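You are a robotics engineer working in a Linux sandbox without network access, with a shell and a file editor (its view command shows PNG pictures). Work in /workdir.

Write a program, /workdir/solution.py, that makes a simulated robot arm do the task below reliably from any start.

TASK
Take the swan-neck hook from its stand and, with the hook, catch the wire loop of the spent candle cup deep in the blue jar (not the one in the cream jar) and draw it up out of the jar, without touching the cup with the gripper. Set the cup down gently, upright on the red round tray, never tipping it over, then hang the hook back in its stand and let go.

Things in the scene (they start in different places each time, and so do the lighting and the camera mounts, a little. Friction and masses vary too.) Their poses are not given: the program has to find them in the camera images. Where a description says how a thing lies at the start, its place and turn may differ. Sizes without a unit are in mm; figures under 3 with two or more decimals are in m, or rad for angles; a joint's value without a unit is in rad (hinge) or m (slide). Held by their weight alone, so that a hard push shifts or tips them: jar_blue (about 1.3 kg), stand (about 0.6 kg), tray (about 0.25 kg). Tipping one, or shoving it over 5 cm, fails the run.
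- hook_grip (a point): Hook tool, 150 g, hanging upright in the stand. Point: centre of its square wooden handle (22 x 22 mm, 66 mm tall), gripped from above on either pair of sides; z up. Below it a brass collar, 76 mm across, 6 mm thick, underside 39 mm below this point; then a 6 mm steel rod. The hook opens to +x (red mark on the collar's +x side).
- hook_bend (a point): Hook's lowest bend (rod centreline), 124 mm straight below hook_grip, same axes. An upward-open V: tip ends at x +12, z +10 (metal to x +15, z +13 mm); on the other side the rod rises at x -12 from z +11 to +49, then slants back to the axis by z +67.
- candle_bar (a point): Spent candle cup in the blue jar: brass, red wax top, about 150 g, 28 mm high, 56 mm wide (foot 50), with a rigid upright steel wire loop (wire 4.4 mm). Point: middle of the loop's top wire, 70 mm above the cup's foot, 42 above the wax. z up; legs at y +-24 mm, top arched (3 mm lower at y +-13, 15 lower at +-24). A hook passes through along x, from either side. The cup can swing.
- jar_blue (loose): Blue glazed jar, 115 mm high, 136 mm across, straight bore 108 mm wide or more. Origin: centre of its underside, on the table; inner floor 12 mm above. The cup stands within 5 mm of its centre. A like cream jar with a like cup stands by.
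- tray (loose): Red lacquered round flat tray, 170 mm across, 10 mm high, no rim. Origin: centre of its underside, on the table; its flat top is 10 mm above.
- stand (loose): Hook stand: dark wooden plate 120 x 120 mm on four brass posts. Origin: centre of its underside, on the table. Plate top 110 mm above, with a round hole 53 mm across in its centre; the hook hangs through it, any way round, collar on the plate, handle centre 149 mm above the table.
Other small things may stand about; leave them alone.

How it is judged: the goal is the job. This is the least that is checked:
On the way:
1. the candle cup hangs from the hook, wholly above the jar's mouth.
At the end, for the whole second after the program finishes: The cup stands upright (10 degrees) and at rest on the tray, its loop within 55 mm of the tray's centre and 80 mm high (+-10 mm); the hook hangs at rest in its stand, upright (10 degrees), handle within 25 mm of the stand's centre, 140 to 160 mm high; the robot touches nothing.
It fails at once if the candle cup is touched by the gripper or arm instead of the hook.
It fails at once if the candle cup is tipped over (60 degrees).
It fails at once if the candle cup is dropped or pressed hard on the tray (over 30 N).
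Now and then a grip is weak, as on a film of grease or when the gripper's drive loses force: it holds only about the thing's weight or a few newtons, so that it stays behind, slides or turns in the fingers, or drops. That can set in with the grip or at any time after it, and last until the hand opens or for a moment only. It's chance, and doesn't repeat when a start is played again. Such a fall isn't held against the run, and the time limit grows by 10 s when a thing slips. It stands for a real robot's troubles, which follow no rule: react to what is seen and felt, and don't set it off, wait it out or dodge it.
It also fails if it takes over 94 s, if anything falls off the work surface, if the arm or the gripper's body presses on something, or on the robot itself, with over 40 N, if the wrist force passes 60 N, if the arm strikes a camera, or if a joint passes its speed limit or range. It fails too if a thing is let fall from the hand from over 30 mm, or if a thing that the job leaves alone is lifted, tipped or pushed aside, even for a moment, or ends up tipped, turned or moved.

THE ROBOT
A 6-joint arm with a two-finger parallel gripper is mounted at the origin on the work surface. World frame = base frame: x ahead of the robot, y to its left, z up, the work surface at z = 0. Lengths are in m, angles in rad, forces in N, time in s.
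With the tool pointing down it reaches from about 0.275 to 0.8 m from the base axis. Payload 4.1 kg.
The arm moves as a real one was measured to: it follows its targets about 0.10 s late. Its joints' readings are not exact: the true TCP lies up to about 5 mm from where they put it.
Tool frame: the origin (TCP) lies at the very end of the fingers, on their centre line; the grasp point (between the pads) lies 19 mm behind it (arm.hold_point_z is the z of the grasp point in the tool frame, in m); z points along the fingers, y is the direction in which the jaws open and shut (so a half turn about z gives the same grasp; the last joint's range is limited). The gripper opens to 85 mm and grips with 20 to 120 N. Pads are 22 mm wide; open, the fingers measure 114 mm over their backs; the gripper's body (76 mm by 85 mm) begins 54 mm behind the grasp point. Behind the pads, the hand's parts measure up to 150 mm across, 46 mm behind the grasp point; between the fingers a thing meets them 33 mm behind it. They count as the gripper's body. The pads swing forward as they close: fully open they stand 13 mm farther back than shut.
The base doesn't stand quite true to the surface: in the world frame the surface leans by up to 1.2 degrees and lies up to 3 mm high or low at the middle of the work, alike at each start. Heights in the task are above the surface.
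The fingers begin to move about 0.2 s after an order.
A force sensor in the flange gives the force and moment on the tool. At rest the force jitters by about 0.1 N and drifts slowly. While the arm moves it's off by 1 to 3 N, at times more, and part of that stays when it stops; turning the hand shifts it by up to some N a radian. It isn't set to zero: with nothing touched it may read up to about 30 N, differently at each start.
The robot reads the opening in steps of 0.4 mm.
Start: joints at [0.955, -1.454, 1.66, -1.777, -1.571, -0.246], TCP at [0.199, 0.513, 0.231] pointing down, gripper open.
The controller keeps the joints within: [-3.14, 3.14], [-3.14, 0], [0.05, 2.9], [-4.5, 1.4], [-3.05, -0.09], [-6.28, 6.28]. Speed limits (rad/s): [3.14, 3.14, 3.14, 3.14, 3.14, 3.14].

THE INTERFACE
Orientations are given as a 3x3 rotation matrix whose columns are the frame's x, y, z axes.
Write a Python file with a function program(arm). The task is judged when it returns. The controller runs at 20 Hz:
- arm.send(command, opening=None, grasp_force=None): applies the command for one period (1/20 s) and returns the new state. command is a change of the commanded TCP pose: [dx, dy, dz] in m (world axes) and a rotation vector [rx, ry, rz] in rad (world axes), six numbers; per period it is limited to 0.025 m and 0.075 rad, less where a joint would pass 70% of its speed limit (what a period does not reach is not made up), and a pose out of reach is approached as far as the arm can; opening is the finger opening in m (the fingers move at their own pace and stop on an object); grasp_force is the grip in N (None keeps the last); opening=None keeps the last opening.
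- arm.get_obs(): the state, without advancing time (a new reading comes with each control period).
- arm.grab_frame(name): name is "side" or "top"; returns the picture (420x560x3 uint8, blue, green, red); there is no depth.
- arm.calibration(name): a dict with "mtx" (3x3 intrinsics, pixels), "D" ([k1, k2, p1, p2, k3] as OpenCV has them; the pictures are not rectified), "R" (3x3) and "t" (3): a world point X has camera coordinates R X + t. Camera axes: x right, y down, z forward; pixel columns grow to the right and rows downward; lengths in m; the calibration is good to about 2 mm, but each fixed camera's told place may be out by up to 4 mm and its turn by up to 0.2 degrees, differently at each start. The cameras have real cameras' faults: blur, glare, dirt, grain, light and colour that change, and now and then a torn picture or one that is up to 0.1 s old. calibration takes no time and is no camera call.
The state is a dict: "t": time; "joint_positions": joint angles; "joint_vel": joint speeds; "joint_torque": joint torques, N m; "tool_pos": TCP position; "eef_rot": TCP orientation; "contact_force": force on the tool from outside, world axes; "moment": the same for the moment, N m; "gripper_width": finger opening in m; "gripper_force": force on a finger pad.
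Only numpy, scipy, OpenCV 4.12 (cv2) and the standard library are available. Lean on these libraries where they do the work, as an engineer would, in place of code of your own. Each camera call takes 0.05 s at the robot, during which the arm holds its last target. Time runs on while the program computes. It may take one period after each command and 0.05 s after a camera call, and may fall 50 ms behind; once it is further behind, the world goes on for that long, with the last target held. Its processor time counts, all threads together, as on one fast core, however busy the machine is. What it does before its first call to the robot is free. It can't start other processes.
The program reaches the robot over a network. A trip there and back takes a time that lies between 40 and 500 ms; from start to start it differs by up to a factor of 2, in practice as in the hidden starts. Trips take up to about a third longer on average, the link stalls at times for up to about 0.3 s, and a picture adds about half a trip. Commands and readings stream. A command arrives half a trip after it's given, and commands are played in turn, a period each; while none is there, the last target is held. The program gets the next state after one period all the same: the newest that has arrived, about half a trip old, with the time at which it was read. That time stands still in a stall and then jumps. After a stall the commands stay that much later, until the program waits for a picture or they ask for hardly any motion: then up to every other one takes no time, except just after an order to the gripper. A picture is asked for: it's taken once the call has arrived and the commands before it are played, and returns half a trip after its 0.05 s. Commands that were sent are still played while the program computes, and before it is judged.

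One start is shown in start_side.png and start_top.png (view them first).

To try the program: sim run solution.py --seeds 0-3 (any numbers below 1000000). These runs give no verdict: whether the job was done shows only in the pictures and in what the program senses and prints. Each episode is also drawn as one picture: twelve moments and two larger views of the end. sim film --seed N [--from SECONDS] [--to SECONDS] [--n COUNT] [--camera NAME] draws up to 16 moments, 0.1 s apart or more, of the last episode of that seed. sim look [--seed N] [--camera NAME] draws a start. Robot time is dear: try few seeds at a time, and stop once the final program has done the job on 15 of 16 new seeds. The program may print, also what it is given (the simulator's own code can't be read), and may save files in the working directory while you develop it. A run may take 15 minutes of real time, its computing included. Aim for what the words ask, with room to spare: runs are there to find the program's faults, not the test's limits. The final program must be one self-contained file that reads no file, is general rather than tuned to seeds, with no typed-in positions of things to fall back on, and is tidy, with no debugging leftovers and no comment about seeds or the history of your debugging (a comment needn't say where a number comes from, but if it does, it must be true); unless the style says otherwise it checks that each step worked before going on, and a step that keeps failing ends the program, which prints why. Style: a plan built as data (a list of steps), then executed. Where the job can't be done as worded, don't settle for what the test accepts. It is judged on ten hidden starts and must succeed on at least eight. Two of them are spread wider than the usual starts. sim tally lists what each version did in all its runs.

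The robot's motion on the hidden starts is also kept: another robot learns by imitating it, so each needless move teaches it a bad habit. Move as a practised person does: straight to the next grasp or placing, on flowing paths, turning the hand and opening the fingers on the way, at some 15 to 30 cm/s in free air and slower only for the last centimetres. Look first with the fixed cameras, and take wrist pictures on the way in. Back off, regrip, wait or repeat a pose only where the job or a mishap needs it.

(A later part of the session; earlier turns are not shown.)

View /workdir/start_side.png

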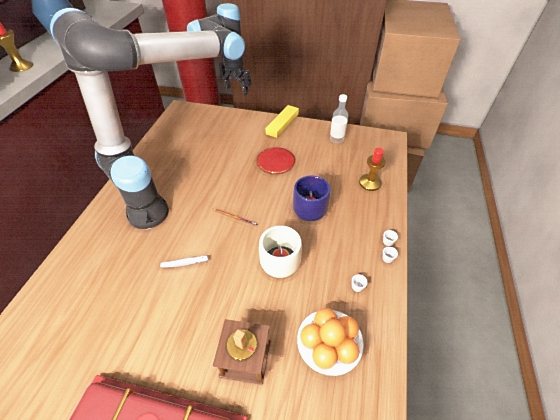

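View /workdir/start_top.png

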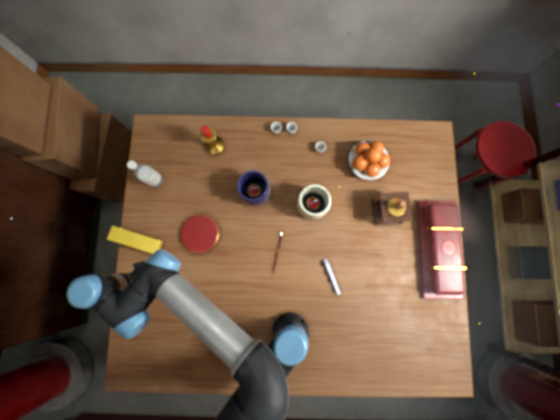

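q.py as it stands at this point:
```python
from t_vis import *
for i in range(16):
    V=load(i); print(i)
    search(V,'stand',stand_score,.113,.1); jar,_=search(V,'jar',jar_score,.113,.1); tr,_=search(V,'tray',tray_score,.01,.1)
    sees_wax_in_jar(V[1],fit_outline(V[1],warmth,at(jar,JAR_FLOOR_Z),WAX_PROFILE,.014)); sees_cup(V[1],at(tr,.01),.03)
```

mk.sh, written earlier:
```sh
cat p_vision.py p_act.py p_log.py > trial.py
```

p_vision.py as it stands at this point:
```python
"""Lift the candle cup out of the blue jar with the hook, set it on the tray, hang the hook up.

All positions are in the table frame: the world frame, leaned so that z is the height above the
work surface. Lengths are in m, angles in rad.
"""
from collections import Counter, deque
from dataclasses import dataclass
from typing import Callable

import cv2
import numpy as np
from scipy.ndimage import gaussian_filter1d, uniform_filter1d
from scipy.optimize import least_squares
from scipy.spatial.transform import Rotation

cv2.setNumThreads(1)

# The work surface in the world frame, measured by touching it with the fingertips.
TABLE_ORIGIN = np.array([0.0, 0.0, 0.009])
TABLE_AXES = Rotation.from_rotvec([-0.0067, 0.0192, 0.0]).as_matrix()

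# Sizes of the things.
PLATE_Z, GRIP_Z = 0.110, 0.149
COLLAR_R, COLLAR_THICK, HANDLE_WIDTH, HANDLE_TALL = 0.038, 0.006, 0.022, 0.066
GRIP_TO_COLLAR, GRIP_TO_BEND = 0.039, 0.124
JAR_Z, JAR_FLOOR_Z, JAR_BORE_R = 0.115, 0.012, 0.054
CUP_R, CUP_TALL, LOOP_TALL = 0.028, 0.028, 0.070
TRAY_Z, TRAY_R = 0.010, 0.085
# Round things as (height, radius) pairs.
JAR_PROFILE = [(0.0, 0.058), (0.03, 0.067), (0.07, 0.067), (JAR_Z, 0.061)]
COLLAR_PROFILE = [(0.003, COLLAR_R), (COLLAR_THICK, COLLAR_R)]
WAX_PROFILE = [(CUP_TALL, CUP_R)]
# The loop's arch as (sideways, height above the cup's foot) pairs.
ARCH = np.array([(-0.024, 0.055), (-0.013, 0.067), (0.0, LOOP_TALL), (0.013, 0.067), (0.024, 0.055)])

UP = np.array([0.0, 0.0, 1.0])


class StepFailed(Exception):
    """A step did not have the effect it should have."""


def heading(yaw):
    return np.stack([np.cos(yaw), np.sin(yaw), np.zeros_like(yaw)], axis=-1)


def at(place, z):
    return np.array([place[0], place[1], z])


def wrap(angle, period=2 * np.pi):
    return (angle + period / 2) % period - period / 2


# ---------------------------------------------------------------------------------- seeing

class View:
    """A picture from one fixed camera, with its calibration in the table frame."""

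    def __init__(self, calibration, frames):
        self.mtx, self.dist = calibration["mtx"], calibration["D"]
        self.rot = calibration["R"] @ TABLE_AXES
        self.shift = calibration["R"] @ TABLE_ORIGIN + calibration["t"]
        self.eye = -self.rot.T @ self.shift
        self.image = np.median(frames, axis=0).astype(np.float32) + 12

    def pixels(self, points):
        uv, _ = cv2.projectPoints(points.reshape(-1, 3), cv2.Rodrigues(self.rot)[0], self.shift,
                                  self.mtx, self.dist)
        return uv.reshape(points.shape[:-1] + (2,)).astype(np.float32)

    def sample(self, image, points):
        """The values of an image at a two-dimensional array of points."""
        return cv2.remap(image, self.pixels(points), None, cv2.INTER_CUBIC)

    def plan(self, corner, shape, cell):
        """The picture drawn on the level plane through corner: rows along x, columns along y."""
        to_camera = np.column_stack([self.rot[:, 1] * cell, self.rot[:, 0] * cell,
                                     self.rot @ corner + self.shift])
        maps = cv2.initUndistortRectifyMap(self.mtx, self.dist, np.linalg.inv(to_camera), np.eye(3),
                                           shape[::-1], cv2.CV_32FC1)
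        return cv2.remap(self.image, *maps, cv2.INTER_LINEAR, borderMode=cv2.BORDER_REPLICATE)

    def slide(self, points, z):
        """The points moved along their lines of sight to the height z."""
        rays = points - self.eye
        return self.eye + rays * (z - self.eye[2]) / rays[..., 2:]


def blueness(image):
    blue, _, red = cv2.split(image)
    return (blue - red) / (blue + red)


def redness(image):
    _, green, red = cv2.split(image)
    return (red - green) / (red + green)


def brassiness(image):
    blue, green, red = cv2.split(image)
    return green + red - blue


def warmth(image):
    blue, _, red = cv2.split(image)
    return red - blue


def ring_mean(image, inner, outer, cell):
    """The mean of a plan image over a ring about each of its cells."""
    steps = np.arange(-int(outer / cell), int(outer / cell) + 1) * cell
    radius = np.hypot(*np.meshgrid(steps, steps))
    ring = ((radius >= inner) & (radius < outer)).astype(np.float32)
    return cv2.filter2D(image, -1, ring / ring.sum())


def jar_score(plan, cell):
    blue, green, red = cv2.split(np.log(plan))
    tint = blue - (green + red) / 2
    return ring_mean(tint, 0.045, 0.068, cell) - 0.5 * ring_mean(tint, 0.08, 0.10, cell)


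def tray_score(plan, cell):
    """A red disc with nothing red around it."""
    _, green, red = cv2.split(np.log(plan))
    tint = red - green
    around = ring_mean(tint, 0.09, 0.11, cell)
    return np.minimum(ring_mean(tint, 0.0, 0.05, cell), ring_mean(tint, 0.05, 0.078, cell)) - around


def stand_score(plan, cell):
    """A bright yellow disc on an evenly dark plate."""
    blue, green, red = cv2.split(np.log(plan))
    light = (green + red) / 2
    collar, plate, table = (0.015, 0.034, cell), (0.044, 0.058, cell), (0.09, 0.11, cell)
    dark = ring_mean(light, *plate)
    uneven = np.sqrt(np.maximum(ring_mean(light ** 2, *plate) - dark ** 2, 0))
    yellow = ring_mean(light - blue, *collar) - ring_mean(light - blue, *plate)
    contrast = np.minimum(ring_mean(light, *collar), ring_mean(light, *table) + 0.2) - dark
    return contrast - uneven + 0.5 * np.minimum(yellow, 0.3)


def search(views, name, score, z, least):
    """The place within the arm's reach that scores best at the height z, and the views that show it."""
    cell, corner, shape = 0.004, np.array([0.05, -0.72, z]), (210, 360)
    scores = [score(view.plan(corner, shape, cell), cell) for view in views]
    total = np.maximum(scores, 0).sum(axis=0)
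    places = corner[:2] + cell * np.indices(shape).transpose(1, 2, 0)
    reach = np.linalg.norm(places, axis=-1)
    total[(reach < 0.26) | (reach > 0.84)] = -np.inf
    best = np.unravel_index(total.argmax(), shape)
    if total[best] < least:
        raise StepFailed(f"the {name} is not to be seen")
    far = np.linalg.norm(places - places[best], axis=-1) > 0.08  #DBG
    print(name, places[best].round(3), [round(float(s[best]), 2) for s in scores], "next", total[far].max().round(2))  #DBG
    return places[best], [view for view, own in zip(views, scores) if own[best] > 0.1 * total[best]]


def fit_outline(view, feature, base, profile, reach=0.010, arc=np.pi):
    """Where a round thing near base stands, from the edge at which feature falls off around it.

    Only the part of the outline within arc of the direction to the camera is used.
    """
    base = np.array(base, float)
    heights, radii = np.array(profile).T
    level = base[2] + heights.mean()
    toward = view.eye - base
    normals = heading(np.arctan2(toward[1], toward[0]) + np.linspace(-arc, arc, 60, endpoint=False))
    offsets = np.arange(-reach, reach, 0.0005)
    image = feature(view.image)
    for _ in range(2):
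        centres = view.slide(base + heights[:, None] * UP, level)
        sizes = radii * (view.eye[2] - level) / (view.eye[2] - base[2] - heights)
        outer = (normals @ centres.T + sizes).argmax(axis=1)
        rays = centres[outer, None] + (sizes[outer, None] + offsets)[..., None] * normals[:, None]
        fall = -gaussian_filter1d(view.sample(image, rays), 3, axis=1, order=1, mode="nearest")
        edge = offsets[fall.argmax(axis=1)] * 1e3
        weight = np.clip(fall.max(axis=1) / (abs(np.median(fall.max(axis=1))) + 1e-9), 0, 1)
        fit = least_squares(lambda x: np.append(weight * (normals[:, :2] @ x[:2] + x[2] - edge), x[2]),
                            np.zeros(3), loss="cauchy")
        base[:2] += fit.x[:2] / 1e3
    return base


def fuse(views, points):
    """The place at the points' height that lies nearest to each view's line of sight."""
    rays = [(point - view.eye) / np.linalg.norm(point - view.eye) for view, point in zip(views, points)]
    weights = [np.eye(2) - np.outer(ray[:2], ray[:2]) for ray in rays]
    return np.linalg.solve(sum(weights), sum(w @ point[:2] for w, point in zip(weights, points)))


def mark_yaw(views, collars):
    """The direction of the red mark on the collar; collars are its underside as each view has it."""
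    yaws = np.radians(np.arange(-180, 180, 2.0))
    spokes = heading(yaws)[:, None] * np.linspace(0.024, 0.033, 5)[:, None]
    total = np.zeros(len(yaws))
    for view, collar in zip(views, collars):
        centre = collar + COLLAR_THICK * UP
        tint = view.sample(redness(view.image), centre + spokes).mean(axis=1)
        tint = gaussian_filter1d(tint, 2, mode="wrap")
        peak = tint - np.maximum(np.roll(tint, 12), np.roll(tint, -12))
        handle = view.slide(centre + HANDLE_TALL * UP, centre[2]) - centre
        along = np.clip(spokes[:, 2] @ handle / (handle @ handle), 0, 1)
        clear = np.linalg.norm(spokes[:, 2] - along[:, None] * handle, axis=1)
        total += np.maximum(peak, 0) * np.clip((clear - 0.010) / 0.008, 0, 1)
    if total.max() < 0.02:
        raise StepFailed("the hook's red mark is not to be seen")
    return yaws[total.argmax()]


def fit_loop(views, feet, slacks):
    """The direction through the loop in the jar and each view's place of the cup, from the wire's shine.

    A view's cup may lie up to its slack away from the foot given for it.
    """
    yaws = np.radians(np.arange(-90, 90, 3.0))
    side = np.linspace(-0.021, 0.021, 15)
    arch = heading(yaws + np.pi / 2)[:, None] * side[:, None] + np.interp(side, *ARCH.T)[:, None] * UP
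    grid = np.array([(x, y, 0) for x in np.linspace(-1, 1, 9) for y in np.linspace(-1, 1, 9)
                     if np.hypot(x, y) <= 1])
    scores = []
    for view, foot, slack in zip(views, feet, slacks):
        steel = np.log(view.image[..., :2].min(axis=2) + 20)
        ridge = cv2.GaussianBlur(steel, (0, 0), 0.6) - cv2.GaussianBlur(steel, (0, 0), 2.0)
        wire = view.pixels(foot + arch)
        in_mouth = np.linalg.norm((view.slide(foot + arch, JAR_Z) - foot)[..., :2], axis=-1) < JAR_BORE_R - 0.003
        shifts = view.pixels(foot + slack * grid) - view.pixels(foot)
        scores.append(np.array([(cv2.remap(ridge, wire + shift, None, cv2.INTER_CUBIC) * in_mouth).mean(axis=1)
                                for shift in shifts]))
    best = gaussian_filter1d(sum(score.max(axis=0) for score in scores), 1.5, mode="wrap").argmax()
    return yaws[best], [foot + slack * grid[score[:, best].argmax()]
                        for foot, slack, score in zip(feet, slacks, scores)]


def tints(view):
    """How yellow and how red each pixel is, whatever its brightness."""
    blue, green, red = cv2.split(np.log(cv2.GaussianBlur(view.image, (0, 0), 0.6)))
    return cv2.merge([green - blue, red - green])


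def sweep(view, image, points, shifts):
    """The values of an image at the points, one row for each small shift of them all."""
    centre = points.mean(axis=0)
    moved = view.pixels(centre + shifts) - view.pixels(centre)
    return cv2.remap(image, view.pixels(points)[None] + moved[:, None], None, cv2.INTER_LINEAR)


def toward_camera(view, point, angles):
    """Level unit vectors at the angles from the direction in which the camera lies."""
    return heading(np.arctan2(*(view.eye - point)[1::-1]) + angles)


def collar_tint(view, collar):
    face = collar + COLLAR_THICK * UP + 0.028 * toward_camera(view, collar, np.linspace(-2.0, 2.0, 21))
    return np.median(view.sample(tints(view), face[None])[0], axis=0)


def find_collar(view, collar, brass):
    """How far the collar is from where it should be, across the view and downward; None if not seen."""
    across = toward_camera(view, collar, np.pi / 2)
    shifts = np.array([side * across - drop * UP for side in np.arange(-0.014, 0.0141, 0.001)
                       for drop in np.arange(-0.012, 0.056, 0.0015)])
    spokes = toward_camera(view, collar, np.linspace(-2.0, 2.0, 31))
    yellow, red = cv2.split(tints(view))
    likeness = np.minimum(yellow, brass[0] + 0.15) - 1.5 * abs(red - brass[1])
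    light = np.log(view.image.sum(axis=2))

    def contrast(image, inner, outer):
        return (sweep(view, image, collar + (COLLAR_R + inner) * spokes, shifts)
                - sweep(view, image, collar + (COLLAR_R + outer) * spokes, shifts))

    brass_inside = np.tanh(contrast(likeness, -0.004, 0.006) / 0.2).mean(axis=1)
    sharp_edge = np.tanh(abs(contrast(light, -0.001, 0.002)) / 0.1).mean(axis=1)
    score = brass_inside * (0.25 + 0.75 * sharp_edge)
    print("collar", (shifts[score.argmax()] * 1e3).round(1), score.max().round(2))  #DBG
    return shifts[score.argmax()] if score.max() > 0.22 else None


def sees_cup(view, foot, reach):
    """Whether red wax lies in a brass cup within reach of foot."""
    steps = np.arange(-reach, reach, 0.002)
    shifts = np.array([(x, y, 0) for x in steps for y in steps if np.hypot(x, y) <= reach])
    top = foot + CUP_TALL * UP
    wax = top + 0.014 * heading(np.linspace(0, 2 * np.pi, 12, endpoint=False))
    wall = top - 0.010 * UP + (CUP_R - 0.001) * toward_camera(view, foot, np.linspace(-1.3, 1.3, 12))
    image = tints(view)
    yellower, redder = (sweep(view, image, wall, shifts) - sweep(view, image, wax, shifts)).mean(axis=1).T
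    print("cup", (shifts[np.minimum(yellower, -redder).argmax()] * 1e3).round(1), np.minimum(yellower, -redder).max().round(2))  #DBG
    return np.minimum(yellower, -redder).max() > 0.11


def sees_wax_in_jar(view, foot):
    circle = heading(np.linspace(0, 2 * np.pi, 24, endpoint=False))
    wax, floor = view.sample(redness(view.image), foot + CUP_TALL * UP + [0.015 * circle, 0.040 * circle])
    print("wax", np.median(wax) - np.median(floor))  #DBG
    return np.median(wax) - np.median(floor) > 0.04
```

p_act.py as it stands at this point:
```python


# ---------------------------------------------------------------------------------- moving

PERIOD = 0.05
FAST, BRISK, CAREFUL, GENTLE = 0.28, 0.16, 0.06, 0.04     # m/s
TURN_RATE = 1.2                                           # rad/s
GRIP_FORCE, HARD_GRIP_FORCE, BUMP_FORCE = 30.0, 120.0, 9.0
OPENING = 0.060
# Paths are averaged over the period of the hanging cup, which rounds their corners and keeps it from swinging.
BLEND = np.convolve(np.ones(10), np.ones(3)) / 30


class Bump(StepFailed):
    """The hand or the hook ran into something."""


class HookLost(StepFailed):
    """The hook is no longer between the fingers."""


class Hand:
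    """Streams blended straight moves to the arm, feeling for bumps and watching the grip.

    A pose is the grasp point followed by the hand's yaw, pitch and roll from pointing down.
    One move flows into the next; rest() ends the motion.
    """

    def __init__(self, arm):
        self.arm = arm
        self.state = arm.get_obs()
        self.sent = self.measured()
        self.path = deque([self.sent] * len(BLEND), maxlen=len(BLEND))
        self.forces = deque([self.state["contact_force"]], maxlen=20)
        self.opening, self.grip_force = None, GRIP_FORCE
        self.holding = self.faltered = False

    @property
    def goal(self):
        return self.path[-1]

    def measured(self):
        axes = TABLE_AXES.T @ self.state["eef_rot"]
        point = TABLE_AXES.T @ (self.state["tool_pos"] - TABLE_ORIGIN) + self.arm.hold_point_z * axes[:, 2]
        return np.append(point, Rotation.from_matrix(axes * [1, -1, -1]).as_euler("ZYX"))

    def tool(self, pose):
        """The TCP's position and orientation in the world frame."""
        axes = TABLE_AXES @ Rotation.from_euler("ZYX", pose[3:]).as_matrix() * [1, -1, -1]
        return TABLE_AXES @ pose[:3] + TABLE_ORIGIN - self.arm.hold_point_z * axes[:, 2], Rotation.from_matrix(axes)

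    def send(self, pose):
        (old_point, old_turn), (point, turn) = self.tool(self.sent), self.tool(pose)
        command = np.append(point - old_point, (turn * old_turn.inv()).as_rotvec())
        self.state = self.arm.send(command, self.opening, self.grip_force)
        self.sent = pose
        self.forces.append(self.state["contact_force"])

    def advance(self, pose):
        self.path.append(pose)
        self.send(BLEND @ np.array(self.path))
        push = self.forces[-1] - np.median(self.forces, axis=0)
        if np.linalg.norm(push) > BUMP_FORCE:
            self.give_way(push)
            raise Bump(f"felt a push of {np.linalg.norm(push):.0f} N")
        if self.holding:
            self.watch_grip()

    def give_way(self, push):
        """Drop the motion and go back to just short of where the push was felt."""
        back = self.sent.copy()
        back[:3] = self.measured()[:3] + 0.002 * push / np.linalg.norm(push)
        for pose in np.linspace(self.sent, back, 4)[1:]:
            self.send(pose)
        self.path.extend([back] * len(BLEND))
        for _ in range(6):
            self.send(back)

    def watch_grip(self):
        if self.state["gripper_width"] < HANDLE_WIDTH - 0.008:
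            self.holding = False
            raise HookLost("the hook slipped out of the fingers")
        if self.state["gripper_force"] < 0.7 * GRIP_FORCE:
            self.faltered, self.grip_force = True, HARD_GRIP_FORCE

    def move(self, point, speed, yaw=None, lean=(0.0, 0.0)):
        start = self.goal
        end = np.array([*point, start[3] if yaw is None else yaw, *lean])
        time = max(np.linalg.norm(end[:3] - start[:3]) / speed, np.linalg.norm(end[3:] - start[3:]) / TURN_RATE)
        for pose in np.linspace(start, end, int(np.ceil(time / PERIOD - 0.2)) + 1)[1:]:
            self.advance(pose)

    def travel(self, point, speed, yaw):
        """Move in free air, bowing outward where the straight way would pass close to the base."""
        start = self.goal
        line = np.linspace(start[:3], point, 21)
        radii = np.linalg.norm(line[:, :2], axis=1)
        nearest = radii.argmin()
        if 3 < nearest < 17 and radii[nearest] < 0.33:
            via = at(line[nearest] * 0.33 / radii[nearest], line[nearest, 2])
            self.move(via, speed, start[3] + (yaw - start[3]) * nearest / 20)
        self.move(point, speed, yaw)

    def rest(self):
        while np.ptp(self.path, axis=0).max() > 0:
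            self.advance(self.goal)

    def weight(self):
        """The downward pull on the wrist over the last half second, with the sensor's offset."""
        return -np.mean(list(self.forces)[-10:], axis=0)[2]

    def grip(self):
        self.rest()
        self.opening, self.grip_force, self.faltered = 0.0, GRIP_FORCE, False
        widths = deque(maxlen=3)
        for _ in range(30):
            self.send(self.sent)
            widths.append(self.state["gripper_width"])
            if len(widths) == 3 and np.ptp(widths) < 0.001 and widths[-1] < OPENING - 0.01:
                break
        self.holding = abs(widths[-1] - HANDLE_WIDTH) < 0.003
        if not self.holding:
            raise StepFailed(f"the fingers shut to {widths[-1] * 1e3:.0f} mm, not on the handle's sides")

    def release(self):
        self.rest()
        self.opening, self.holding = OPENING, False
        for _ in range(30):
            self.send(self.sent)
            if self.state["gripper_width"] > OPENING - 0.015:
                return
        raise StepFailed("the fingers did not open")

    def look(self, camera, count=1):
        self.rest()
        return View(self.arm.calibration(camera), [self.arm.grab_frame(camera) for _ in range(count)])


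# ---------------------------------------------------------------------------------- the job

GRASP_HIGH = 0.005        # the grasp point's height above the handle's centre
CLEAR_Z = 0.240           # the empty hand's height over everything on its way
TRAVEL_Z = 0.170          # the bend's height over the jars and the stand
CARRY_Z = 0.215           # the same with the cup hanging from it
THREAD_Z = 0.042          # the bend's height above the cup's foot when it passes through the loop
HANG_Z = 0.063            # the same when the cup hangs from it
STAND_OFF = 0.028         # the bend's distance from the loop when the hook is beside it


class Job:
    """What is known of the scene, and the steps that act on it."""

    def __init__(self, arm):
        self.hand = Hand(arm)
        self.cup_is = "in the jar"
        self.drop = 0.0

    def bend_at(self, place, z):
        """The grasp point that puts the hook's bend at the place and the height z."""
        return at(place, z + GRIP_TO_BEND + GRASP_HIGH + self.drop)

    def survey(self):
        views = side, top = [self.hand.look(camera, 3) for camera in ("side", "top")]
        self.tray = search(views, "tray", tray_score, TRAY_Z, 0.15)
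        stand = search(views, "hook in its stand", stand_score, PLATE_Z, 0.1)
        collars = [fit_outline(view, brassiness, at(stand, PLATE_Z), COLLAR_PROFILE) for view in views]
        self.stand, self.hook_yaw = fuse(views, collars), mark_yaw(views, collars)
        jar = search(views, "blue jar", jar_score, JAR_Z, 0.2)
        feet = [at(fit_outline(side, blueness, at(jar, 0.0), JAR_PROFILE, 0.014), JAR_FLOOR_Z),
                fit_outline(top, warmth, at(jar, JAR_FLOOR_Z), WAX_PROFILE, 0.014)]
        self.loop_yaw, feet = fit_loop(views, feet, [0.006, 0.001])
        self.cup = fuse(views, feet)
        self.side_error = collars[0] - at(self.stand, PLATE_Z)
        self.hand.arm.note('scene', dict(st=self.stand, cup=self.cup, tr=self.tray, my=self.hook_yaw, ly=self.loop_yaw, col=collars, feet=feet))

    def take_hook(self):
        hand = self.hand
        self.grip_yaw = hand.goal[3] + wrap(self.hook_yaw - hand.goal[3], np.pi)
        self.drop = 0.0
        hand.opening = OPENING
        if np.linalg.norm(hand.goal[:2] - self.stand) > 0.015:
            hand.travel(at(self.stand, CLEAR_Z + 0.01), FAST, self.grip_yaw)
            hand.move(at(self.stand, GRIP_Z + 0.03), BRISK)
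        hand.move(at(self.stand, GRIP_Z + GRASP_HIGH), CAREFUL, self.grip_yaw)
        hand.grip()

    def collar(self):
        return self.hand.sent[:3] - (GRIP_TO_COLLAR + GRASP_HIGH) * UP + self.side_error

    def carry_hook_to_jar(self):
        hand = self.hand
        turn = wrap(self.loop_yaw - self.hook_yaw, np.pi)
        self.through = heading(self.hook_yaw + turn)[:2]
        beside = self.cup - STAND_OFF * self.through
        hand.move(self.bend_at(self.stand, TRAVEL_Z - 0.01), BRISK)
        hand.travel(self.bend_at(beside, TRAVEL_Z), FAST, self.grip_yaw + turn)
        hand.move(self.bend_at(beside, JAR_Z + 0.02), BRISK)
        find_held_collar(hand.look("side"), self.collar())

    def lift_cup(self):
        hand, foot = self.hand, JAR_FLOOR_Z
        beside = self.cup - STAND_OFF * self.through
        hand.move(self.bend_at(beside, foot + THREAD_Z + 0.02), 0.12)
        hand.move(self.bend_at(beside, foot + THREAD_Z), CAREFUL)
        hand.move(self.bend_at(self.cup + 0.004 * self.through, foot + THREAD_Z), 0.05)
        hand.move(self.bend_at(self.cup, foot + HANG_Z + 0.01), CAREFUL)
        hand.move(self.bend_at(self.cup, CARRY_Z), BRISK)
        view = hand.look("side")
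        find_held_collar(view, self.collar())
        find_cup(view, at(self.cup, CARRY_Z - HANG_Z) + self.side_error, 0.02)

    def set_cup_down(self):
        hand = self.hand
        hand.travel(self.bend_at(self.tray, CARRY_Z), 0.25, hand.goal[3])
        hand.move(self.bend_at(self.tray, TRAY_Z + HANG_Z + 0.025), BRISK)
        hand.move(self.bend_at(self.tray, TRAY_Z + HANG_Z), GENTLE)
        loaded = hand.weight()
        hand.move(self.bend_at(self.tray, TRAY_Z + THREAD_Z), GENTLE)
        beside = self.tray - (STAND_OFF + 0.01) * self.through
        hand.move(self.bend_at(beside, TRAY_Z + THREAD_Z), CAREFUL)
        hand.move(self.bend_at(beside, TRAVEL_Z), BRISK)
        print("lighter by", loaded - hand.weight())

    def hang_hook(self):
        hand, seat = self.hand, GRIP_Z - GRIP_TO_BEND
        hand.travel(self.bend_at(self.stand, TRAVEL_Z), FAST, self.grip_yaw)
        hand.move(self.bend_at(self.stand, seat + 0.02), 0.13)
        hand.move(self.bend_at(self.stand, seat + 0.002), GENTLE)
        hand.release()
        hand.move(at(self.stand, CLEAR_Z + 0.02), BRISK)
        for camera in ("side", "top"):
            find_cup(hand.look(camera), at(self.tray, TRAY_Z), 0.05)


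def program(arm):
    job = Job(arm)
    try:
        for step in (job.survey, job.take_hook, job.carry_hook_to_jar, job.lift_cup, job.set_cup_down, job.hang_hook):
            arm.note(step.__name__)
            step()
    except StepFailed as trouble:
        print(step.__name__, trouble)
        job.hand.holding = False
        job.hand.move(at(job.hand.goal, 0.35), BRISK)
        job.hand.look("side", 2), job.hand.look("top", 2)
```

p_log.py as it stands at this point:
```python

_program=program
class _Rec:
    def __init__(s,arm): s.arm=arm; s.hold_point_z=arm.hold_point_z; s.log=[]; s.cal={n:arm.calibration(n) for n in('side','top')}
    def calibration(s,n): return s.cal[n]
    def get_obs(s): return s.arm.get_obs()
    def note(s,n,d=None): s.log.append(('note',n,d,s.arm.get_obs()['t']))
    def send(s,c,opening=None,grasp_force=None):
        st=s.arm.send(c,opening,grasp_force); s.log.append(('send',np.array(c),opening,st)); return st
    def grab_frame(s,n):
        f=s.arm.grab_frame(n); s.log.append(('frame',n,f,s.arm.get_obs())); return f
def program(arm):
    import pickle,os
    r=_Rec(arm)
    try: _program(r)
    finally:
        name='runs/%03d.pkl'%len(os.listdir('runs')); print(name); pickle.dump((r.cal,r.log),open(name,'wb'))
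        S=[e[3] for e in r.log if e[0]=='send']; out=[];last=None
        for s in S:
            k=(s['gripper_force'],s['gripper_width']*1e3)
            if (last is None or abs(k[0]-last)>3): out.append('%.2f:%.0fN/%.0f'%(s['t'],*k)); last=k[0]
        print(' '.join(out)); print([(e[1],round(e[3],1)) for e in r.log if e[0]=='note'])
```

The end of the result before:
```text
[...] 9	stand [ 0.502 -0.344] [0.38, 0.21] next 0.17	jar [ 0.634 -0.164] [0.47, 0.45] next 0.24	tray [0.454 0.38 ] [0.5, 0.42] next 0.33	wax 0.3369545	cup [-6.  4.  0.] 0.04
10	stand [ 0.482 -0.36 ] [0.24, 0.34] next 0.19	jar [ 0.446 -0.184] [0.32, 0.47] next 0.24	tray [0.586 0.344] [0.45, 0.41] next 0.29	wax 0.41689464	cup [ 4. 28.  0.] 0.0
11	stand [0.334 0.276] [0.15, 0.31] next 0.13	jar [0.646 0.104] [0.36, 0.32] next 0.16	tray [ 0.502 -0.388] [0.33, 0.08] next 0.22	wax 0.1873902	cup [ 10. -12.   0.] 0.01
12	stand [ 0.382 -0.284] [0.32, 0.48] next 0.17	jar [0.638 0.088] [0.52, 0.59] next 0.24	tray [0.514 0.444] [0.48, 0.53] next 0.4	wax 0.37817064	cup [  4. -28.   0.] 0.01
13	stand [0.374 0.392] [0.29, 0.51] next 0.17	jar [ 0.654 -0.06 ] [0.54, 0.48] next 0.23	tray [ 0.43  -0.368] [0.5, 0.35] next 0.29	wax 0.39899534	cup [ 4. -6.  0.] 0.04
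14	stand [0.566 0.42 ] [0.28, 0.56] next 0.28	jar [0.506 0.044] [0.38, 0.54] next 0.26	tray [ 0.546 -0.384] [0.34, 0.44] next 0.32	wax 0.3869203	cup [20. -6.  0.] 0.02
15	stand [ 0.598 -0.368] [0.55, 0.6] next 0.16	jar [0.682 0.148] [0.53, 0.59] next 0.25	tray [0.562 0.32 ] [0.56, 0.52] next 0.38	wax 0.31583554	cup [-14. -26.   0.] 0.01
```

```bash
cd /workdir; python3 - <<'E'
s=open('p_vision.py').read()
a=s.index("def ring_mean"); b=s.index("def search")
s=s[:a]+'''def disc_score(image, inner, outer, cell):
    """By how much a plan image falls from the inner to the outer radius, most of the way round each cell."""
    image = cv2.GaussianBlur(image, (0, 0), 1.0)

    def shifted(offset):
        return cv2.warpAffine(image, np.column_stack([np.eye(2), offset / cell]), image.shape[::-1],
                              borderMode=cv2.BORDER_REPLICATE)

    falls = [shifted(inner * way) - shifted(outer * way)
             for way in heading(np.linspace(0, 2 * np.pi, 16, endpoint=False))[:, :2]]
    return np.sort(np.stack(falls, axis=-1))[..., 3:8].mean(axis=-1)


def jar_score(plan, cell):
    blue, green, red = cv2.split(np.log(plan))
    return disc_score(blue - (green + red) / 2, 0.052, 0.095, cell)


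def tray_score(plan, cell):
    _, green, red = cv2.split(np.log(plan))
    return disc_score(red - green, 0.068, 0.100, cell)


def stand_score(plan, cell):
    """A collar both lighter and yellower than the plate around it."""
    blue, green, _ = cv2.split(np.log(plan))
    return np.minimum(disc_score(green, 0.028, 0.049, cell), 2 * disc_score(green - blue, 0.028, 0.049, cell))


'''+s[b:]
open('p_vision.py','w').write(s)
E
time python3 q.py | paste - - - - - - | cut -f1-4
```

```text
0	stand [0.422 0.348] [0.32, 0.37] next 0.34	jar [0.682 0.   ] [0.86, 0.74] next 0.48	tray [ 0.366 -0.436] [0.52, 0.27] next 0.16
1	stand [0.366 0.448] [0.11, 0.44] next 0.45	jar [ 0.706 -0.084] [0.69, 0.81] next 0.61	tray [ 0.41  -0.292] [0.41, 0.49] next 0.22
2	stand [ 0.53  -0.384] [0.51, 0.68] next 0.43	jar [0.602 0.1  ] [0.88, 1.04] next 0.65	tray [0.462 0.408] [0.56, 0.51] next 0.14
3	stand [ 0.426 -0.348] [0.4, 0.5] next 0.34	jar [ 0.562 -0.152] [0.76, 0.81] next 0.64	tray [0.494 0.32 ] [0.57, 0.51] next 0.2
4	stand [ 0.422 -0.392] [0.43, 0.63] next 0.41	jar [0.602 0.176] [0.88, 0.8] next 0.57	tray [0.546 0.392] [0.63, 0.58] next 0.17
5	stand [ 0.426 -0.256] [0.28, 0.46] next 0.34	jar [ 0.434 -0.04 ] [0.64, 0.72] next 0.51	tray [0.518 0.3  ] [0.44, 0.45] next 0.18
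6	stand [ 0.462 -0.4  ] [0.34, 0.33] next 0.48	jar [ 0.546 -0.208] [0.75, 0.92] next 0.65	tray [0.534 0.484] [0.66, 0.57] next 0.18
7	stand [ 0.41 -0.46] [0.44, 0.11] next 0.3	jar [ 0.538 -0.044] [0.52, 0.87] next 0.62	tray [0.478 0.492] [0.56, 0.49] next 0.14
8	stand [ 0.466 -0.332] [0.43, 0.71] next 0.5	jar [ 0.558 -0.112] [0.57, 1.17] next 0.76	tray [0.498 0.228] [0.45, 0.5] next 0.21
9	stand [ 0.502 -0.344] [0.43, 0.32] next 0.46	jar [ 0.634 -0.16 ] [0.7, 0.69] next 0.53	tray [0.458 0.38 ] [0.46, 0.42] next 0.18
10	stand [0.406 0.644] [0.53, -0.03] next 0.5	jar [ 0.442 -0.18 ] [0.35, 0.73] next 0.54	tray [0.582 0.344] [0.44, 0.39] next 0.13
11	stand [0.33  0.276] [0.16, 0.29] next 0.44	jar [0.65  0.104] [0.52, 0.45] next 0.39	tray [ 0.502 -0.388] [0.32, 0.03] next 0.14
12	stand [ 0.386 -0.284] [0.33, 0.49] next 0.45	jar [0.642 0.096] [0.82, 0.9] next 0.61	tray [0.514 0.444] [0.44, 0.53] next 0.16
13	stand [0.374 0.396] [0.32, 0.48] next 0.39	jar [ 0.654 -0.056] [0.76, 0.79] next 0.59	tray [ 0.426 -0.368] [0.52, 0.31] next 0.24
14	stand [0.566 0.424] [0.29, 0.57] next 0.38	jar [0.506 0.044] [0.64, 0.85] next 0.48	tray [ 0.546 -0.384] [0.35, 0.44] next 0.15
15	stand [ 0.594 -0.368] [0.55, 0.56] next 0.4	jar [0.686 0.152] [0.9, 0.88] next 0.66	tray [0.562 0.32 ] [0.53, 0.52] next 0.19

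real	0m3.665s
user	0m3.991s
sys	0m0.170s
```

```bash
cd /workdir; python3 - <<'E'
s=open('p_vision.py').read()
a=s.index('    """A collar both'); b=s.index("def search")
s=s[:a]+'''    """A collar both lighter and yellower than its plate, which is darker than the table."""
    blue, green, _ = cv2.split(np.log(plan))
    return np.minimum.reduce([disc_score(green, 0.028, 0.049, cell),
                              2 * disc_score(green - blue, 0.028, 0.049, cell),
                              2 * disc_score(-green, 0.049, 0.105, cell)])


'''+s[b:]
open('p_vision.py','w').write(s)
E
python3 q.py | paste - - - - - - | cut -f1-2
```

```text
0	stand [0.422 0.348] [0.32, 0.37] next 0.13
1	stand [0.366 0.448] [0.11, 0.44] next 0.04
2	stand [ 0.53  -0.384] [0.51, 0.24] next 0.08
3	stand [ 0.426 -0.348] [0.4, 0.5] next 0.07
4	stand [ 0.422 -0.388] [0.43, 0.2] next 0.06
5	stand [ 0.426 -0.256] [0.18, 0.46] next 0.09
6	stand [ 0.462 -0.396] [0.33, 0.2] next 0.08
7	stand [ 0.414 -0.46 ] [0.47, -0.96] next 0.09
8	stand [ 0.466 -0.332] [0.43, 0.71] next 0.09
9	stand [ 0.502 -0.344] [0.43, 0.32] next 0.05
10	stand [ 0.482 -0.36 ] [0.17, 0.33] next 0.15
11	stand [0.33  0.276] [0.16, 0.29] next 0.05
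12	stand [ 0.386 -0.284] [0.33, 0.49] next 0.06
13	stand [0.374 0.392] [0.3, 0.49] next 0.05
14	stand [0.566 0.424] [0.29, 0.57] next 0.16
15	stand [ 0.594 -0.368] [0.55, 0.56] next 0.09
```

```bash
cd /workdir; python3 - <<'E'
s=open('p_act.py').read()
s=s[:s.index("# ---------------------------------------------------------------------------------- the job")]
s=s.replace('''class HookLost(StepFailed):
    """The hook is no longer between the fingers."""


''','')
s=s.replace('''        self.holding = self.faltered = False
''','''        self.holding = self.needs_firm_grip = False
        self.pad_forces = []
''')
s=s.replace('''    def measured(self):''','''    @property
    def weak(self):
        """Whether the pads press less than they are told to."""
        return self.grip_force == HARD_GRIP_FORCE

    @property
    def unsteady(self):
        """Whether the pads' force has wavered as it does when the handle slides between them."""
        return self.weak or np.ptp(self.pad_forces or [0.0]) > 0.15 * GRIP_FORCE

    def measured(self):''')
s=s.replace('''        self.path.append(pose)
        self.send(BLEND @ np.array(self.path))
''','''        self.path.append(pose)
        before = self.sent
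        self.send(BLEND @ np.array(self.path))
''')
s=s.replace('''        if self.holding:
            self.watch_grip()
''','''        trouble = self.holding and self.watch_grip()
        if trouble:
            self.brake(self.sent - before)
            raise StepFailed(trouble)

    def brake(self, stride):
        for share in (0.7, 0.4, 0.1):
            self.send(self.sent + share * stride)
        self.path.extend([self.sent] * len(BLEND))
''')
a=s.index("    def watch_grip"); b=s.index("    def move(")
s=s[:a]+'''    def watch_grip(self):
        """Squeeze harder while the grip is weak; return a reason to stop, if there is one."""
        if self.state["gripper_width"] < HANDLE_WIDTH - 0.008:
            self.holding = False
            return "the hook slipped out of the fingers"
        force = self.state["gripper_force"]
        self.pad_forces.append(force)
        if force < 0.7 * GRIP_FORCE:
            self.grip_force = HARD_GRIP_FORCE
        elif force > 0.85 * HARD_GRIP_FORCE:
            self.grip_force = GRIP_FORCE
        return "the grip went weak" if self.weak and self.needs_firm_grip else None

'''+s[b:]
s=s.replace("self.opening, self.grip_force, self.faltered = 0.0, GRIP_FORCE, False","self.opening, self.grip_force, self.pad_forces = 0.0, GRIP_FORCE, []")
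s=s.replace('''    def move(self, point, speed, yaw=None, lean=(0.0, 0.0)):
        start = self.goal
        end = np.array([*point, start[3] if yaw is None else yaw, *lean])''','''    def move(self, point, speed, yaw=None):
        start = self.goal
        end = np.array([*point, start[3] if yaw is None else yaw, 0.0, 0.0])''')
s+='''# ---------------------------------------------------------------------------------- the job

GRASP_HIGH = 0.005        # the grasp point's height above the handle's centre
CLEAR_Z = 0.250           # the empty hand's height over everything on its way
TRAVEL_Z = 0.170          # the bend's height over the jars and the stand
CARRY_Z = 0.215           # the same with the cup hanging from it
SEAT_Z = GRIP_Z - GRIP_TO_BEND    # the same when the hook hangs in its stand
THREAD_Z = 0.042          # the bend's height above the cup's foot when it passes through the loop
HANG_Z = 0.063            # the same when the cup hangs from it
STAND_OFF = 0.028         # the bend's distance from the loop when the hook is beside it
SLIDE_SEEN = 0.009        # the least slide of the handle in the fingers that the camera can be sure of

IN_JAR, ON_HOOK, ON_TRAY = "in the jar", "on the hook", "on the tray"


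class Job:
    """What is known of the scene, and the actions on it."""

    def __init__(self, arm):
        self.hand = Hand(arm)
        self.lookout = self.hand.goal[:2].copy()
        self.cup_is = IN_JAR
        self.scene_known = False
        self.hook_out = False       # taken from its stand and not yet hung back
        self.grip_spoiled = False
        self.slide = 0.0            # how far the handle has slid down in the fingers
        self.beside = None          # while the hook is through the loop: the place to draw it back to
        self.mishap = False

    def bend_at(self, place, z):
        """The grasp point that puts the hook's bend at the place and the height z."""
        return at(place, z + GRIP_TO_BEND + GRASP_HIGH + self.slide)

    def is_over(self, place):
        return np.linalg.norm(self.hand.goal[:2] - place) < 0.005

    def lower(self, place, z, speed):
        """Bring the bend down to the height z, unless it is lower already."""
        if self.hand.goal[2] > self.bend_at(place, z)[2]:
            self.hand.move(self.bend_at(place, z), speed)

    def look_at_hook(self):
        """Measure the hook's slide; return the view and the collar's level offset in it, if it shows."""
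        hand = self.hand
        for count in (1, 3):
            view = hand.look("side", count)
            collar = hand.sent[:3] - (GRIP_TO_COLLAR + GRASP_HIGH) * UP + self.hook_error
            shift = find_collar(view, collar, self.brass)
            if shift is not None and (hand.unsteady or -shift[2] < self.slide + SLIDE_SEEN):
                break
        if shift is not None:
            self.slide = max(-shift[2], 0.0) if hand.unsteady or -shift[2] > SLIDE_SEEN else 0.0
        elif hand.unsteady:
            self.slide += SLIDE_SEEN
        hand.pad_forces.clear()
        return view, None if shift is None else shift[:2]

    def sees_cup_on_hook(self, view):
        foot = self.hand.sent[:3] - (GRASP_HIGH + GRIP_TO_BEND + self.slide + HANG_Z) * UP
        return any(sees_cup(view or self.hand.look("side", 3), foot + self.hook_error, 0.02)
                   for view in (view, None))

    def survey(self):
        hand = self.hand
        if not self.is_over(self.lookout):
            hand.travel(at(self.lookout, hand.goal[2]), FAST, hand.goal[3])
        views = side, top = [hand.look(camera, 3) for camera in ("side", "top")]
        self.tray, _ = search(views, "tray", tray_score, TRAY_Z, 0.15)
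        if not hand.holding:
            stand, showing = search(views, "hook in its stand", stand_score, PLATE_Z + COLLAR_THICK, 0.15)
            collars = {view: fit_outline(view, brassiness, at(stand, PLATE_Z), COLLAR_PROFILE) for view in views}
            self.stand = fuse(showing, [collars[view] for view in showing])
            self.hook_yaw = mark_yaw(views, collars.values())
            self.hook_error = collars[side] - at(self.stand, PLATE_Z)
            self.brass = collar_tint(side, collars[side])
        if self.cup_is == IN_JAR:
            jar, _ = search(views, "blue jar", jar_score, JAR_Z, 0.4)
            feet = [at(fit_outline(side, blueness, at(jar, 0.0), JAR_PROFILE, 0.014), JAR_FLOOR_Z),
                    fit_outline(top, warmth, at(jar, JAR_FLOOR_Z), WAX_PROFILE, 0.014)]
            if not sees_wax_in_jar(top, feet[1]):
                raise StepFailed("there is no cup to be seen in the blue jar")
            self.loop_yaw, feet = fit_loop(views, feet, [0.006, 0.001])
            self.cup = fuse(views, feet)
            self.cup_error = feet[0] - at(self.cup, JAR_FLOOR_Z)
            print("scene", self.stand.round(3), self.cup.round(3), np.degrees([self.hook_yaw, self.loop_yaw]).round(), (self.hook_error * 1e3).round(1), (self.cup_error * 1e3).round(1))  #DBG
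            self.hand.arm.note('scene', dict(st=self.stand, cup=self.cup, tr=self.tray, my=self.hook_yaw, ly=self.loop_yaw, col=[self.hook_error + at(self.stand, PLATE_Z)], feet=feet))  #DBG
        self.scene_known = True

    def take_hook(self):
        hand = self.hand
        self.grip_yaw = hand.goal[3] + wrap(self.hook_yaw - hand.goal[3], np.pi)
        hand.opening = OPENING
        if not self.is_over(self.stand):
            hand.travel(at(self.stand, CLEAR_Z), FAST, self.grip_yaw)
        if hand.goal[2] > GRIP_Z + 0.025:
            hand.move(at(self.stand, GRIP_Z + 0.025), BRISK, self.grip_yaw)
        hand.move(at(self.stand, GRIP_Z + GRASP_HIGH), CAREFUL, self.grip_yaw)
        self.scene_known = False
        hand.grip()
        self.scene_known, self.hook_out, self.grip_spoiled, self.slide = True, True, False, 0.0

    def bring_hook_to_jar(self):
        hand = self.hand
        turn = wrap(self.loop_yaw - self.hook_yaw, np.pi)
        self.through = heading(self.hook_yaw + turn)[:2]
        beside = self.cup - STAND_OFF * self.through
        if self.is_over(self.stand):
            hand.move(self.bend_at(self.stand, TRAVEL_Z - 0.01), BRISK)
        hand.travel(self.bend_at(beside, TRAVEL_Z), FAST, self.grip_yaw + turn)
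        hand.move(self.bend_at(beside, JAR_Z + 0.025), BRISK)
        view, offset = self.look_at_hook()
        self.aim = self.cup
        if offset is not None:
            # The side camera shows hook and loop together, so its own error drops out across its view.
            across = toward_camera(view, hand.sent[:3], np.pi / 2)[:2]
            miss = (offset + self.hook_error[:2] - self.cup_error[:2]) @ across
            self.aim = self.cup - np.clip(miss, -0.006, 0.006) * across
        if self.slide > SLIDE_SEEN:
            self.grip_spoiled = True
            raise StepFailed(f"the handle slid {self.slide * 1e3:.0f} mm in the fingers")

    def thread_loop(self):
        hand, z = self.hand, JAR_FLOOR_Z + THREAD_Z
        beside = self.aim - STAND_OFF * self.through
        hand.move(self.bend_at(beside, JAR_Z), 0.12)
        hand.move(self.bend_at(beside, z + 0.02), 0.12)
        hand.move(self.bend_at(beside, z), CAREFUL)
        self.beside = beside
        hand.move(self.bend_at(self.aim + 0.003 * self.through, z), 0.05)
        self.beside, self.cup_is = None, ON_HOOK

    def lift_cup(self):
        self.hand.move(self.bend_at(self.aim, JAR_FLOOR_Z + HANG_Z + 0.01), CAREFUL)
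        self.hand.move(self.bend_at(self.aim, CARRY_Z), BRISK)
        if not self.sees_cup_on_hook(self.look_at_hook()[0]):
            self.cup_is, self.scene_known = IN_JAR, False
            raise StepFailed("the cup did not come up with the hook")

    def set_cup_down(self):
        hand = self.hand
        if not self.is_over(self.tray):
            hand.travel(self.bend_at(self.tray, CARRY_Z), 0.25, hand.goal[3])
        self.lower(self.tray, TRAY_Z + HANG_Z + 0.055, BRISK)
        if hand.unsteady:
            self.look_at_hook()
        self.lower(self.tray, TRAY_Z + HANG_Z + 0.025, BRISK)
        self.lower(self.tray, TRAY_Z + HANG_Z, GENTLE)
        loaded = hand.weight()
        try:
            self.lower(self.tray, TRAY_Z + THREAD_Z, GENTLE)
        except Bump:
            # The bend has met the wax, which tells how low it hangs.
            self.slide += hand.sent[2] - self.bend_at(self.tray, TRAY_Z + CUP_TALL + 0.005)[2]
            hand.move(self.bend_at(self.tray, TRAY_Z + THREAD_Z), GENTLE)
        self.cup_is, self.beside = ON_TRAY, self.tray - (STAND_OFF + 0.01) * self.through
        hand.move(self.bend_at(self.beside, TRAY_Z + THREAD_Z), CAREFUL)
        self.beside = None
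        hand.move(self.bend_at(hand.goal, TRAVEL_Z), BRISK)
        print("lighter by", round(loaded - hand.weight(), 2))  #DBG
        if loaded - hand.weight() < 0.4:
            view, _ = self.look_at_hook()
            if not sees_cup(view, at(self.tray, TRAY_Z), 0.03) and self.sees_cup_on_hook(view):
                self.cup_is = ON_HOOK
                raise StepFailed("the cup is still on the hook")

    def hang_hook(self):
        hand = self.hand
        slid = hand.unsteady
        if not self.is_over(self.stand):
            hand.travel(self.bend_at(self.stand, TRAVEL_Z), FAST, self.grip_yaw)
        for z in (PLATE_Z + 0.045, SEAT_Z + 0.045):
            self.lower(self.stand, z, 0.13)
            if hand.unsteady:
                slid = True
                self.look_at_hook()
        # The arm is too stiff to feel for the plate, so the collar is let go just above it.
        gap = 0.010 if slid or self.slide > 0 else 0.003
        self.lower(self.stand, SEAT_Z + gap + 0.017, 0.13)
        try:
            self.lower(self.stand, SEAT_Z + gap, GENTLE)
            hand.rest()
        except Bump:
            print("The collar met the plate early; letting go there.")
        hand.release()
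        self.hook_out = False

    def hook_in_stand(self, view):
        """Whether the view shows the collar lying on the plate; notes which way the hook points."""
        seat = at(self.stand, PLATE_Z) + self.hook_error
        shift = find_collar(view, seat, self.brass)
        if shift is None or view.sample(view.image, (seat + shift)[None, None]).size == 0:
            return False
        collar = fit_outline(view, brassiness, view.slide(seat + shift, PLATE_Z), COLLAR_PROFILE)
        if np.linalg.norm(collar - seat) > 0.02:
            return False
        self.hook_yaw = mark_yaw([view], [collar])
        return True

    def find_lost_hook(self):
        if not self.hook_in_stand(self.hand.look("side", 3)):
            raise StepFailed("the hook is not in its stand, and I cannot pick it up elsewhere")
        self.hook_out = False

    def inspect(self):
        hand = self.hand
        hand.move(at(hand.goal, CLEAR_Z), BRISK)
        side, top = hand.look("side"), hand.look("top")
        if find_collar(side, at(self.stand, PLATE_Z) + self.hook_error, self.brass) is None:
            raise StepFailed("the hook is not to be seen in its stand")
        if not any(sees_cup(view, at(self.tray, TRAY_Z), 0.03) for view in (top, side)):
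            raise StepFailed("the cup is not to be seen on the tray")

    def get_clear(self):
        """After a mishap: out of the loop and up into free air."""
        hand = self.hand
        if not hand.holding:
            hand.release()
            height = CLEAR_Z
        elif self.grip_spoiled and self.is_over(self.stand):
            height = 0.0
        else:
            if self.beside is not None:
                hand.move(at(self.beside, hand.goal[2]), CAREFUL)
            height = self.bend_at(hand.goal, CARRY_Z if self.cup_is == ON_HOOK else TRAVEL_Z)[2]
        hand.move(at(hand.goal, max(hand.goal[2], height)), BRISK)
        self.beside, self.mishap = None, False

    def take_note(self, trouble):
        """What a failed step means for the rest of the job."""
        self.mishap = True
        self.grip_spoiled |= self.hand.holding and self.hand.weak
        if isinstance(trouble, Bump) and self.cup_is == IN_JAR:
            self.scene_known = False

    def wants_cup(self):
        return self.cup_is == IN_JAR


# ---------------------------------------------------------------------------------- the plan

@dataclass(frozen=True)
class Step:
    name: str
    action: Callable
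    needed: Callable
    firm_grip: bool = False     # a weak grip breaks this step off


PLAN = [
    Step("get clear", Job.get_clear, lambda job: job.mishap),
    Step("find the lost hook", Job.find_lost_hook, lambda job: job.hook_out and not job.hand.holding),
    Step("put the hook back for a new grip", Job.hang_hook,
         lambda job: job.hook_out and job.grip_spoiled and job.wants_cup()),
    Step("look over the table", Job.survey, lambda job: not job.scene_known),
    Step("take the hook", Job.take_hook, lambda job: job.wants_cup() and not job.hook_out),
    Step("bring the hook to the jar", Job.bring_hook_to_jar, Job.wants_cup, firm_grip=True),
    Step("thread the loop", Job.thread_loop, Job.wants_cup, firm_grip=True),
    Step("lift the cup out", Job.lift_cup, lambda job: job.cup_is == ON_HOOK and job.is_over(job.aim)),
    Step("set the cup on the tray", Job.set_cup_down, lambda job: job.cup_is == ON_HOOK),
    Step("hang the hook up", Job.hang_hook, lambda job: job.hook_out),
    Step("check the result", Job.inspect, lambda job: True),
]
TRIES = 4


def program(arm):
    """Run the steps that are needed, in order; after a failed one, go through the plan again."""
    job, failures = Job(arm), Counter()
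    while True:
        try:
            for step in PLAN:
                if step.needed(job):
                    arm.note(step.name)  #DBG
                    job.hand.needs_firm_grip = step.firm_grip
                    step.action(job)
        except StepFailed as trouble:
            print(f"Could not {step.name}: {trouble}.")
            failures[step.name] += 1
            if failures[step.name] == TRIES:
                print(f"Giving up after {TRIES} tries.")
                return
            job.take_note(trouble)
        else:
            print("The cup stands on the tray and the hook hangs in its stand.")
            return
'''
s=s.replace("if shift is None or view.sample(view.image, (seat + shift)[None, None]).size == 0:","if shift is None:")
s=s.replace('''    def is_over(self, place):
        return np.linalg.norm(self.hand.goal[:2] - place) < 0.005''','''    def is_over(self, place):
        return np.linalg.norm(self.hand.goal[:2] - place) < 0.005''')
open('p_act.py','w').write(s)
s=open('p_log.py').read()
s=s.replace("print([(e[1],round(e[3],1)) for e in r.log if e[0]=='note'])","print(' '.join('%s@%.1f'%(e[1][:9],e[3]) for e in r.log if e[0]=='note'))")
open('p_log.py','w').write(s)
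E
cat > go.sh <<'E'
sim run ${2:-trial.py} --seeds $1 | grep -v -e drawn -e printed: | sed 's/peaks (.*limit)://' | awk '/^seed|Could|Giving|The |Trace|Error|N\/|@/{printf "\n"} {$1=$1; printf "%s | ",$0}'
E
sh mk.sh; sh go.sh 0-1; sh go.sh 11-15
```

```text

seed 0: ran (34.58 s, 0.26 s of it while the program computed) | {'wrist_N': 3.49, 'joint_speed': 0.24} | tray [ 0.366 -0.436] [0.52, 0.27] next 0.16 | hook in its stand [0.422 0.344] [0.33, 0.39] next 0.15 | blue jar [ 0.682 -0.004] [0.87, 0.73] next 0.46 | wax 0.3578303 | scene [0.421 0.349] [ 0.689 -0.002] [ 26. -18.] [-3.1 1.3 0. ] [-2.8 2.4 0. ] | collar [ 1. 0. -10.5] 0.49 | collar [ 1. 0. -10.5] 0.49 | 
Could not bring the hook to the jar: the handle slid 10 mm in the fingers. | collar [-1. -0. -7.5] 0.5 | collar [-0. 0. -9.] 0.35 | cup [-0. -6. 0.] 0.35 | lighter by 1.75 | collar [-1.9 -0.5 -6. ] 0.54 | cup [-4. -2. 0.] 0.19 | 
The cup stands on the tray and the hook hangs in its stand. | runs/020.pkl | 
1.16:0N/85 4.06:30N/22 11.91:0N/27 13.56:31N/22 31.47:0N/27 | 
look over@0.0 scene@1.1 take the @1.1 bring the@4.2 get clear@7.9 put the h@8.1 take the @12.1 bring the@13.7 thread th@17.0 lift the @18.5 set the c@20.6 hang the @26.2 check the@31.6 | 
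seed 1: ran (24.21 s, 0.25 s of it while the program computed) | {'wrist_N': 3.49, 'joint_speed': 0.24} | tray [ 0.41 -0.292] [0.41, 0.49] next 0.22 | hook in its stand [0.366 0.448] [0.06, 0.46] next 0.03 | blue jar [ 0.706 -0.084] [0.63, 0.79] next 0.61 | wax 0.42777562 | scene [0.367 0.45 ] [ 0.708 -0.084] [50. 9.] [ 3. -7. 0.] [ 1.3 -6.7 0. ] | collar [-5. -0. 7.5] 0.65 | collar [-4. 0.2 0. ] 0.49 | cup [-6. -0. 0.] 0.27 | lighter by 0.62 | collar [-0. -0. -1.5] 0.46 | cup [-6. 2. 0.] 0.26 | 
The cup stands on the tray and the hook hangs in its stand. | runs/019.pkl | 
1.12:0N/85 3.67:29N/22 3.82:34N/22 21.30:0N/26 | 
look over@0.0 scene@1.1 take the @1.1 bring the@3.8 thread th@7.8 lift the @9.4 set the c@11.4 hang the @16.3 check the@21.4 | 2 run | 
seed 11: ran (24.49 s, 0.26 s of it while the program computed) | {'wrist_N': 3.23, 'joint_speed': 0.23} | tray [ 0.502 -0.388] [0.32, 0.03] next 0.14 | hook in its stand [0.334 0.272] [0.16, 0.29] next 0.05 | blue jar [0.65 0.104] [0.52, 0.44] next 0.37 | wax 0.18745834 | scene [0.333 0.275] [0.65 0.11] [14. 3.] [1. 3.3 0. ] [ 2.2 -1.9 0. ] | collar [ 2. 0.2 -4.5] 0.29 | collar [ 2. 0.1 -3. ] 0.24 | cup [ 2. -4. 0.] 0.26 | lighter by 0.95 | collar [-0. -0. 1.5] 0.37 | cup [-2. -4. 0.] 0.14 | 
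The cup stands on the tray and the hook hangs in its stand. | runs/021.pkl | 
1.43:0N/85 4.38:30N/22 21.44:0N/26 | 
look over@0.0 scene@1.4 take the @1.4 bring the@4.5 thread th@7.5 lift the @9.0 set the c@11.2 hang the @16.6 check the@21.6 | 
seed 12: ran (25.64 s, 0.27 s of it while the program computed) | {'wrist_N': 3.04, 'joint_speed': 0.28} | tray [0.514 0.444] [0.44, 0.54] next 0.15 | hook in its stand [ 0.386 -0.284] [0.33, 0.49] next 0.04 | blue jar [0.642 0.096] [0.83, 0.91] next 0.61 | wax 0.3721171 | scene [ 0.384 -0.284] [0.645 0.096] [ 0. 15.] [-1.7 0.3 0. ] [-3.5 1.6 0. ] | collar [ 1. 0.1 -3. ] 0.47 | collar [ 3. 0.1 -6. ] 0.48 | cup [-0. -0. 0.] 0.3 | lighter by 1.27 | collar [-0. -0. 3.] 0.73 | cup [10. 2. 0.] 0.23 | 
The cup stands on the tray and the hook hangs in its stand. | runs/024.pkl | 
1.12:0N/85 5.97:30N/22 11.41:12N/22 11.51:117N/21 22.82:0N/24 | 
look over@0.0 scene@1.1 take the @1.1 bring the@6.1 thread th@9.4 lift the @10.9 set the c@13.1 hang the @18.0 check the@23.0 | 
seed 13: ran (24.36 s, 0.26 s of it while the program computed) | {'wrist_N': 3.64, 'joint_speed': 0.23} | tray [ 0.43 -0.368] [0.5, 0.33] next 0.24 | hook in its stand [0.374 0.392] [0.32, 0.49] next 0.07 | blue jar [ 0.654 -0.056] [0.75, 0.78] next 0.59 | wax 0.40018475 | scene [0.376 0.394] [ 0.66 -0.055] [ 26. -24.] [-3.9 2.6 0. ] [-4.1 -0. 0. ] | collar [-0. -0. 0.] 0.71 | collar [-0. -0. -4.5] 0.93 | cup [-2. -4. 0.] 0.41 | lighter by 1.42 | collar [-0. -0. 1.5] 0.69 | cup [ 0. -4. 0.] 0.26 | 
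The cup stands on the tray and the hook hangs in its stand. | runs/023.pkl | 
1.12:0N/85 3.83:30N/22 21.19:0N/26 | 
look over@0.0 scene@1.1 take the @1.1 bring the@3.9 thread th@7.7 lift the @9.2 set the c@11.3 hang the @16.2 check the@21.3 | 
seed 14: ran (24.75 s, 0.27 s of it while the program computed) | {'wrist_N': 3.04, 'joint_speed': 0.48} | tray [ 0.546 -0.384] [0.35, 0.44] next 0.17 | hook in its stand [0.566 0.42 ] [0.29, 0.5] next 0.1 | blue jar [0.506 0.044] [0.62, 0.85] next 0.46 | wax 0.39219308 | scene [0.568 0.425] [0.508 0.046] [-22. -9.] [ 0.8 -5.5 0. ] [ 0.2 -5.6 0. ] | collar [-3.9 -1. 0. ] 0.26 | collar [-3.9 -0.9 -3. ] 0.25 | cup [-4. -2. 0.] 0.3 | lighter by 1.14 | collar [-2. -0.2 -4.5] 0.4 | cup [-4. -2. 0.] 0.28 | 
The cup stands on the tray and the hook hangs in its stand. | runs/022.pkl | 
1.22:0N/85 4.52:29N/22 21.80:0N/24 | 
look over@0.0 scene@1.2 take the @1.2 bring the@4.6 thread th@7.8 lift the @9.4 set the c@11.5 hang the @16.6 check the@21.9 | 
seed 15: ran (25.72 s, 0.23 s of it while the program computed) | {'wrist_N': 3.81, 'joint_speed': 0.36} | tray [0.562 0.32 ] [0.53, 0.52] next 0.18 | hook in its stand [ 0.594 -0.368] [0.54, 0.56] next 0.1 | blue jar [0.686 0.152] [0.9, 0.88] next 0.67 | wax 0.31524506 | scene [ 0.596 -0.368] [0.686 0.153] [ 44. -36.] [-0.8 0.3 0. ] [-1.8 -1. 0. ] | collar [ 4. 0.1 -3. ] 0.53 | collar [ 3. 0. -4.5] 0.44 | cup [-0. -2. 0.] 0.41 | lighter by 1.94 | collar [-1. -0.3 6. ] 0.96 | cup [4. 0. 0.] 0.26 | 
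The cup stands on the tray and the hook hangs in its stand. | runs/025.pkl | 
1.11:0N/85 6.46:30N/22 7.86:25N/22 12.61:32N/22 22.90:0N/25 | 
look over@0.0 scene@1.1 take the @1.1 bring the@6.6 thread th@10.3 lift the @11.8 set the c@13.9 hang the @18.1 check the@23.1 | 5 run |
```

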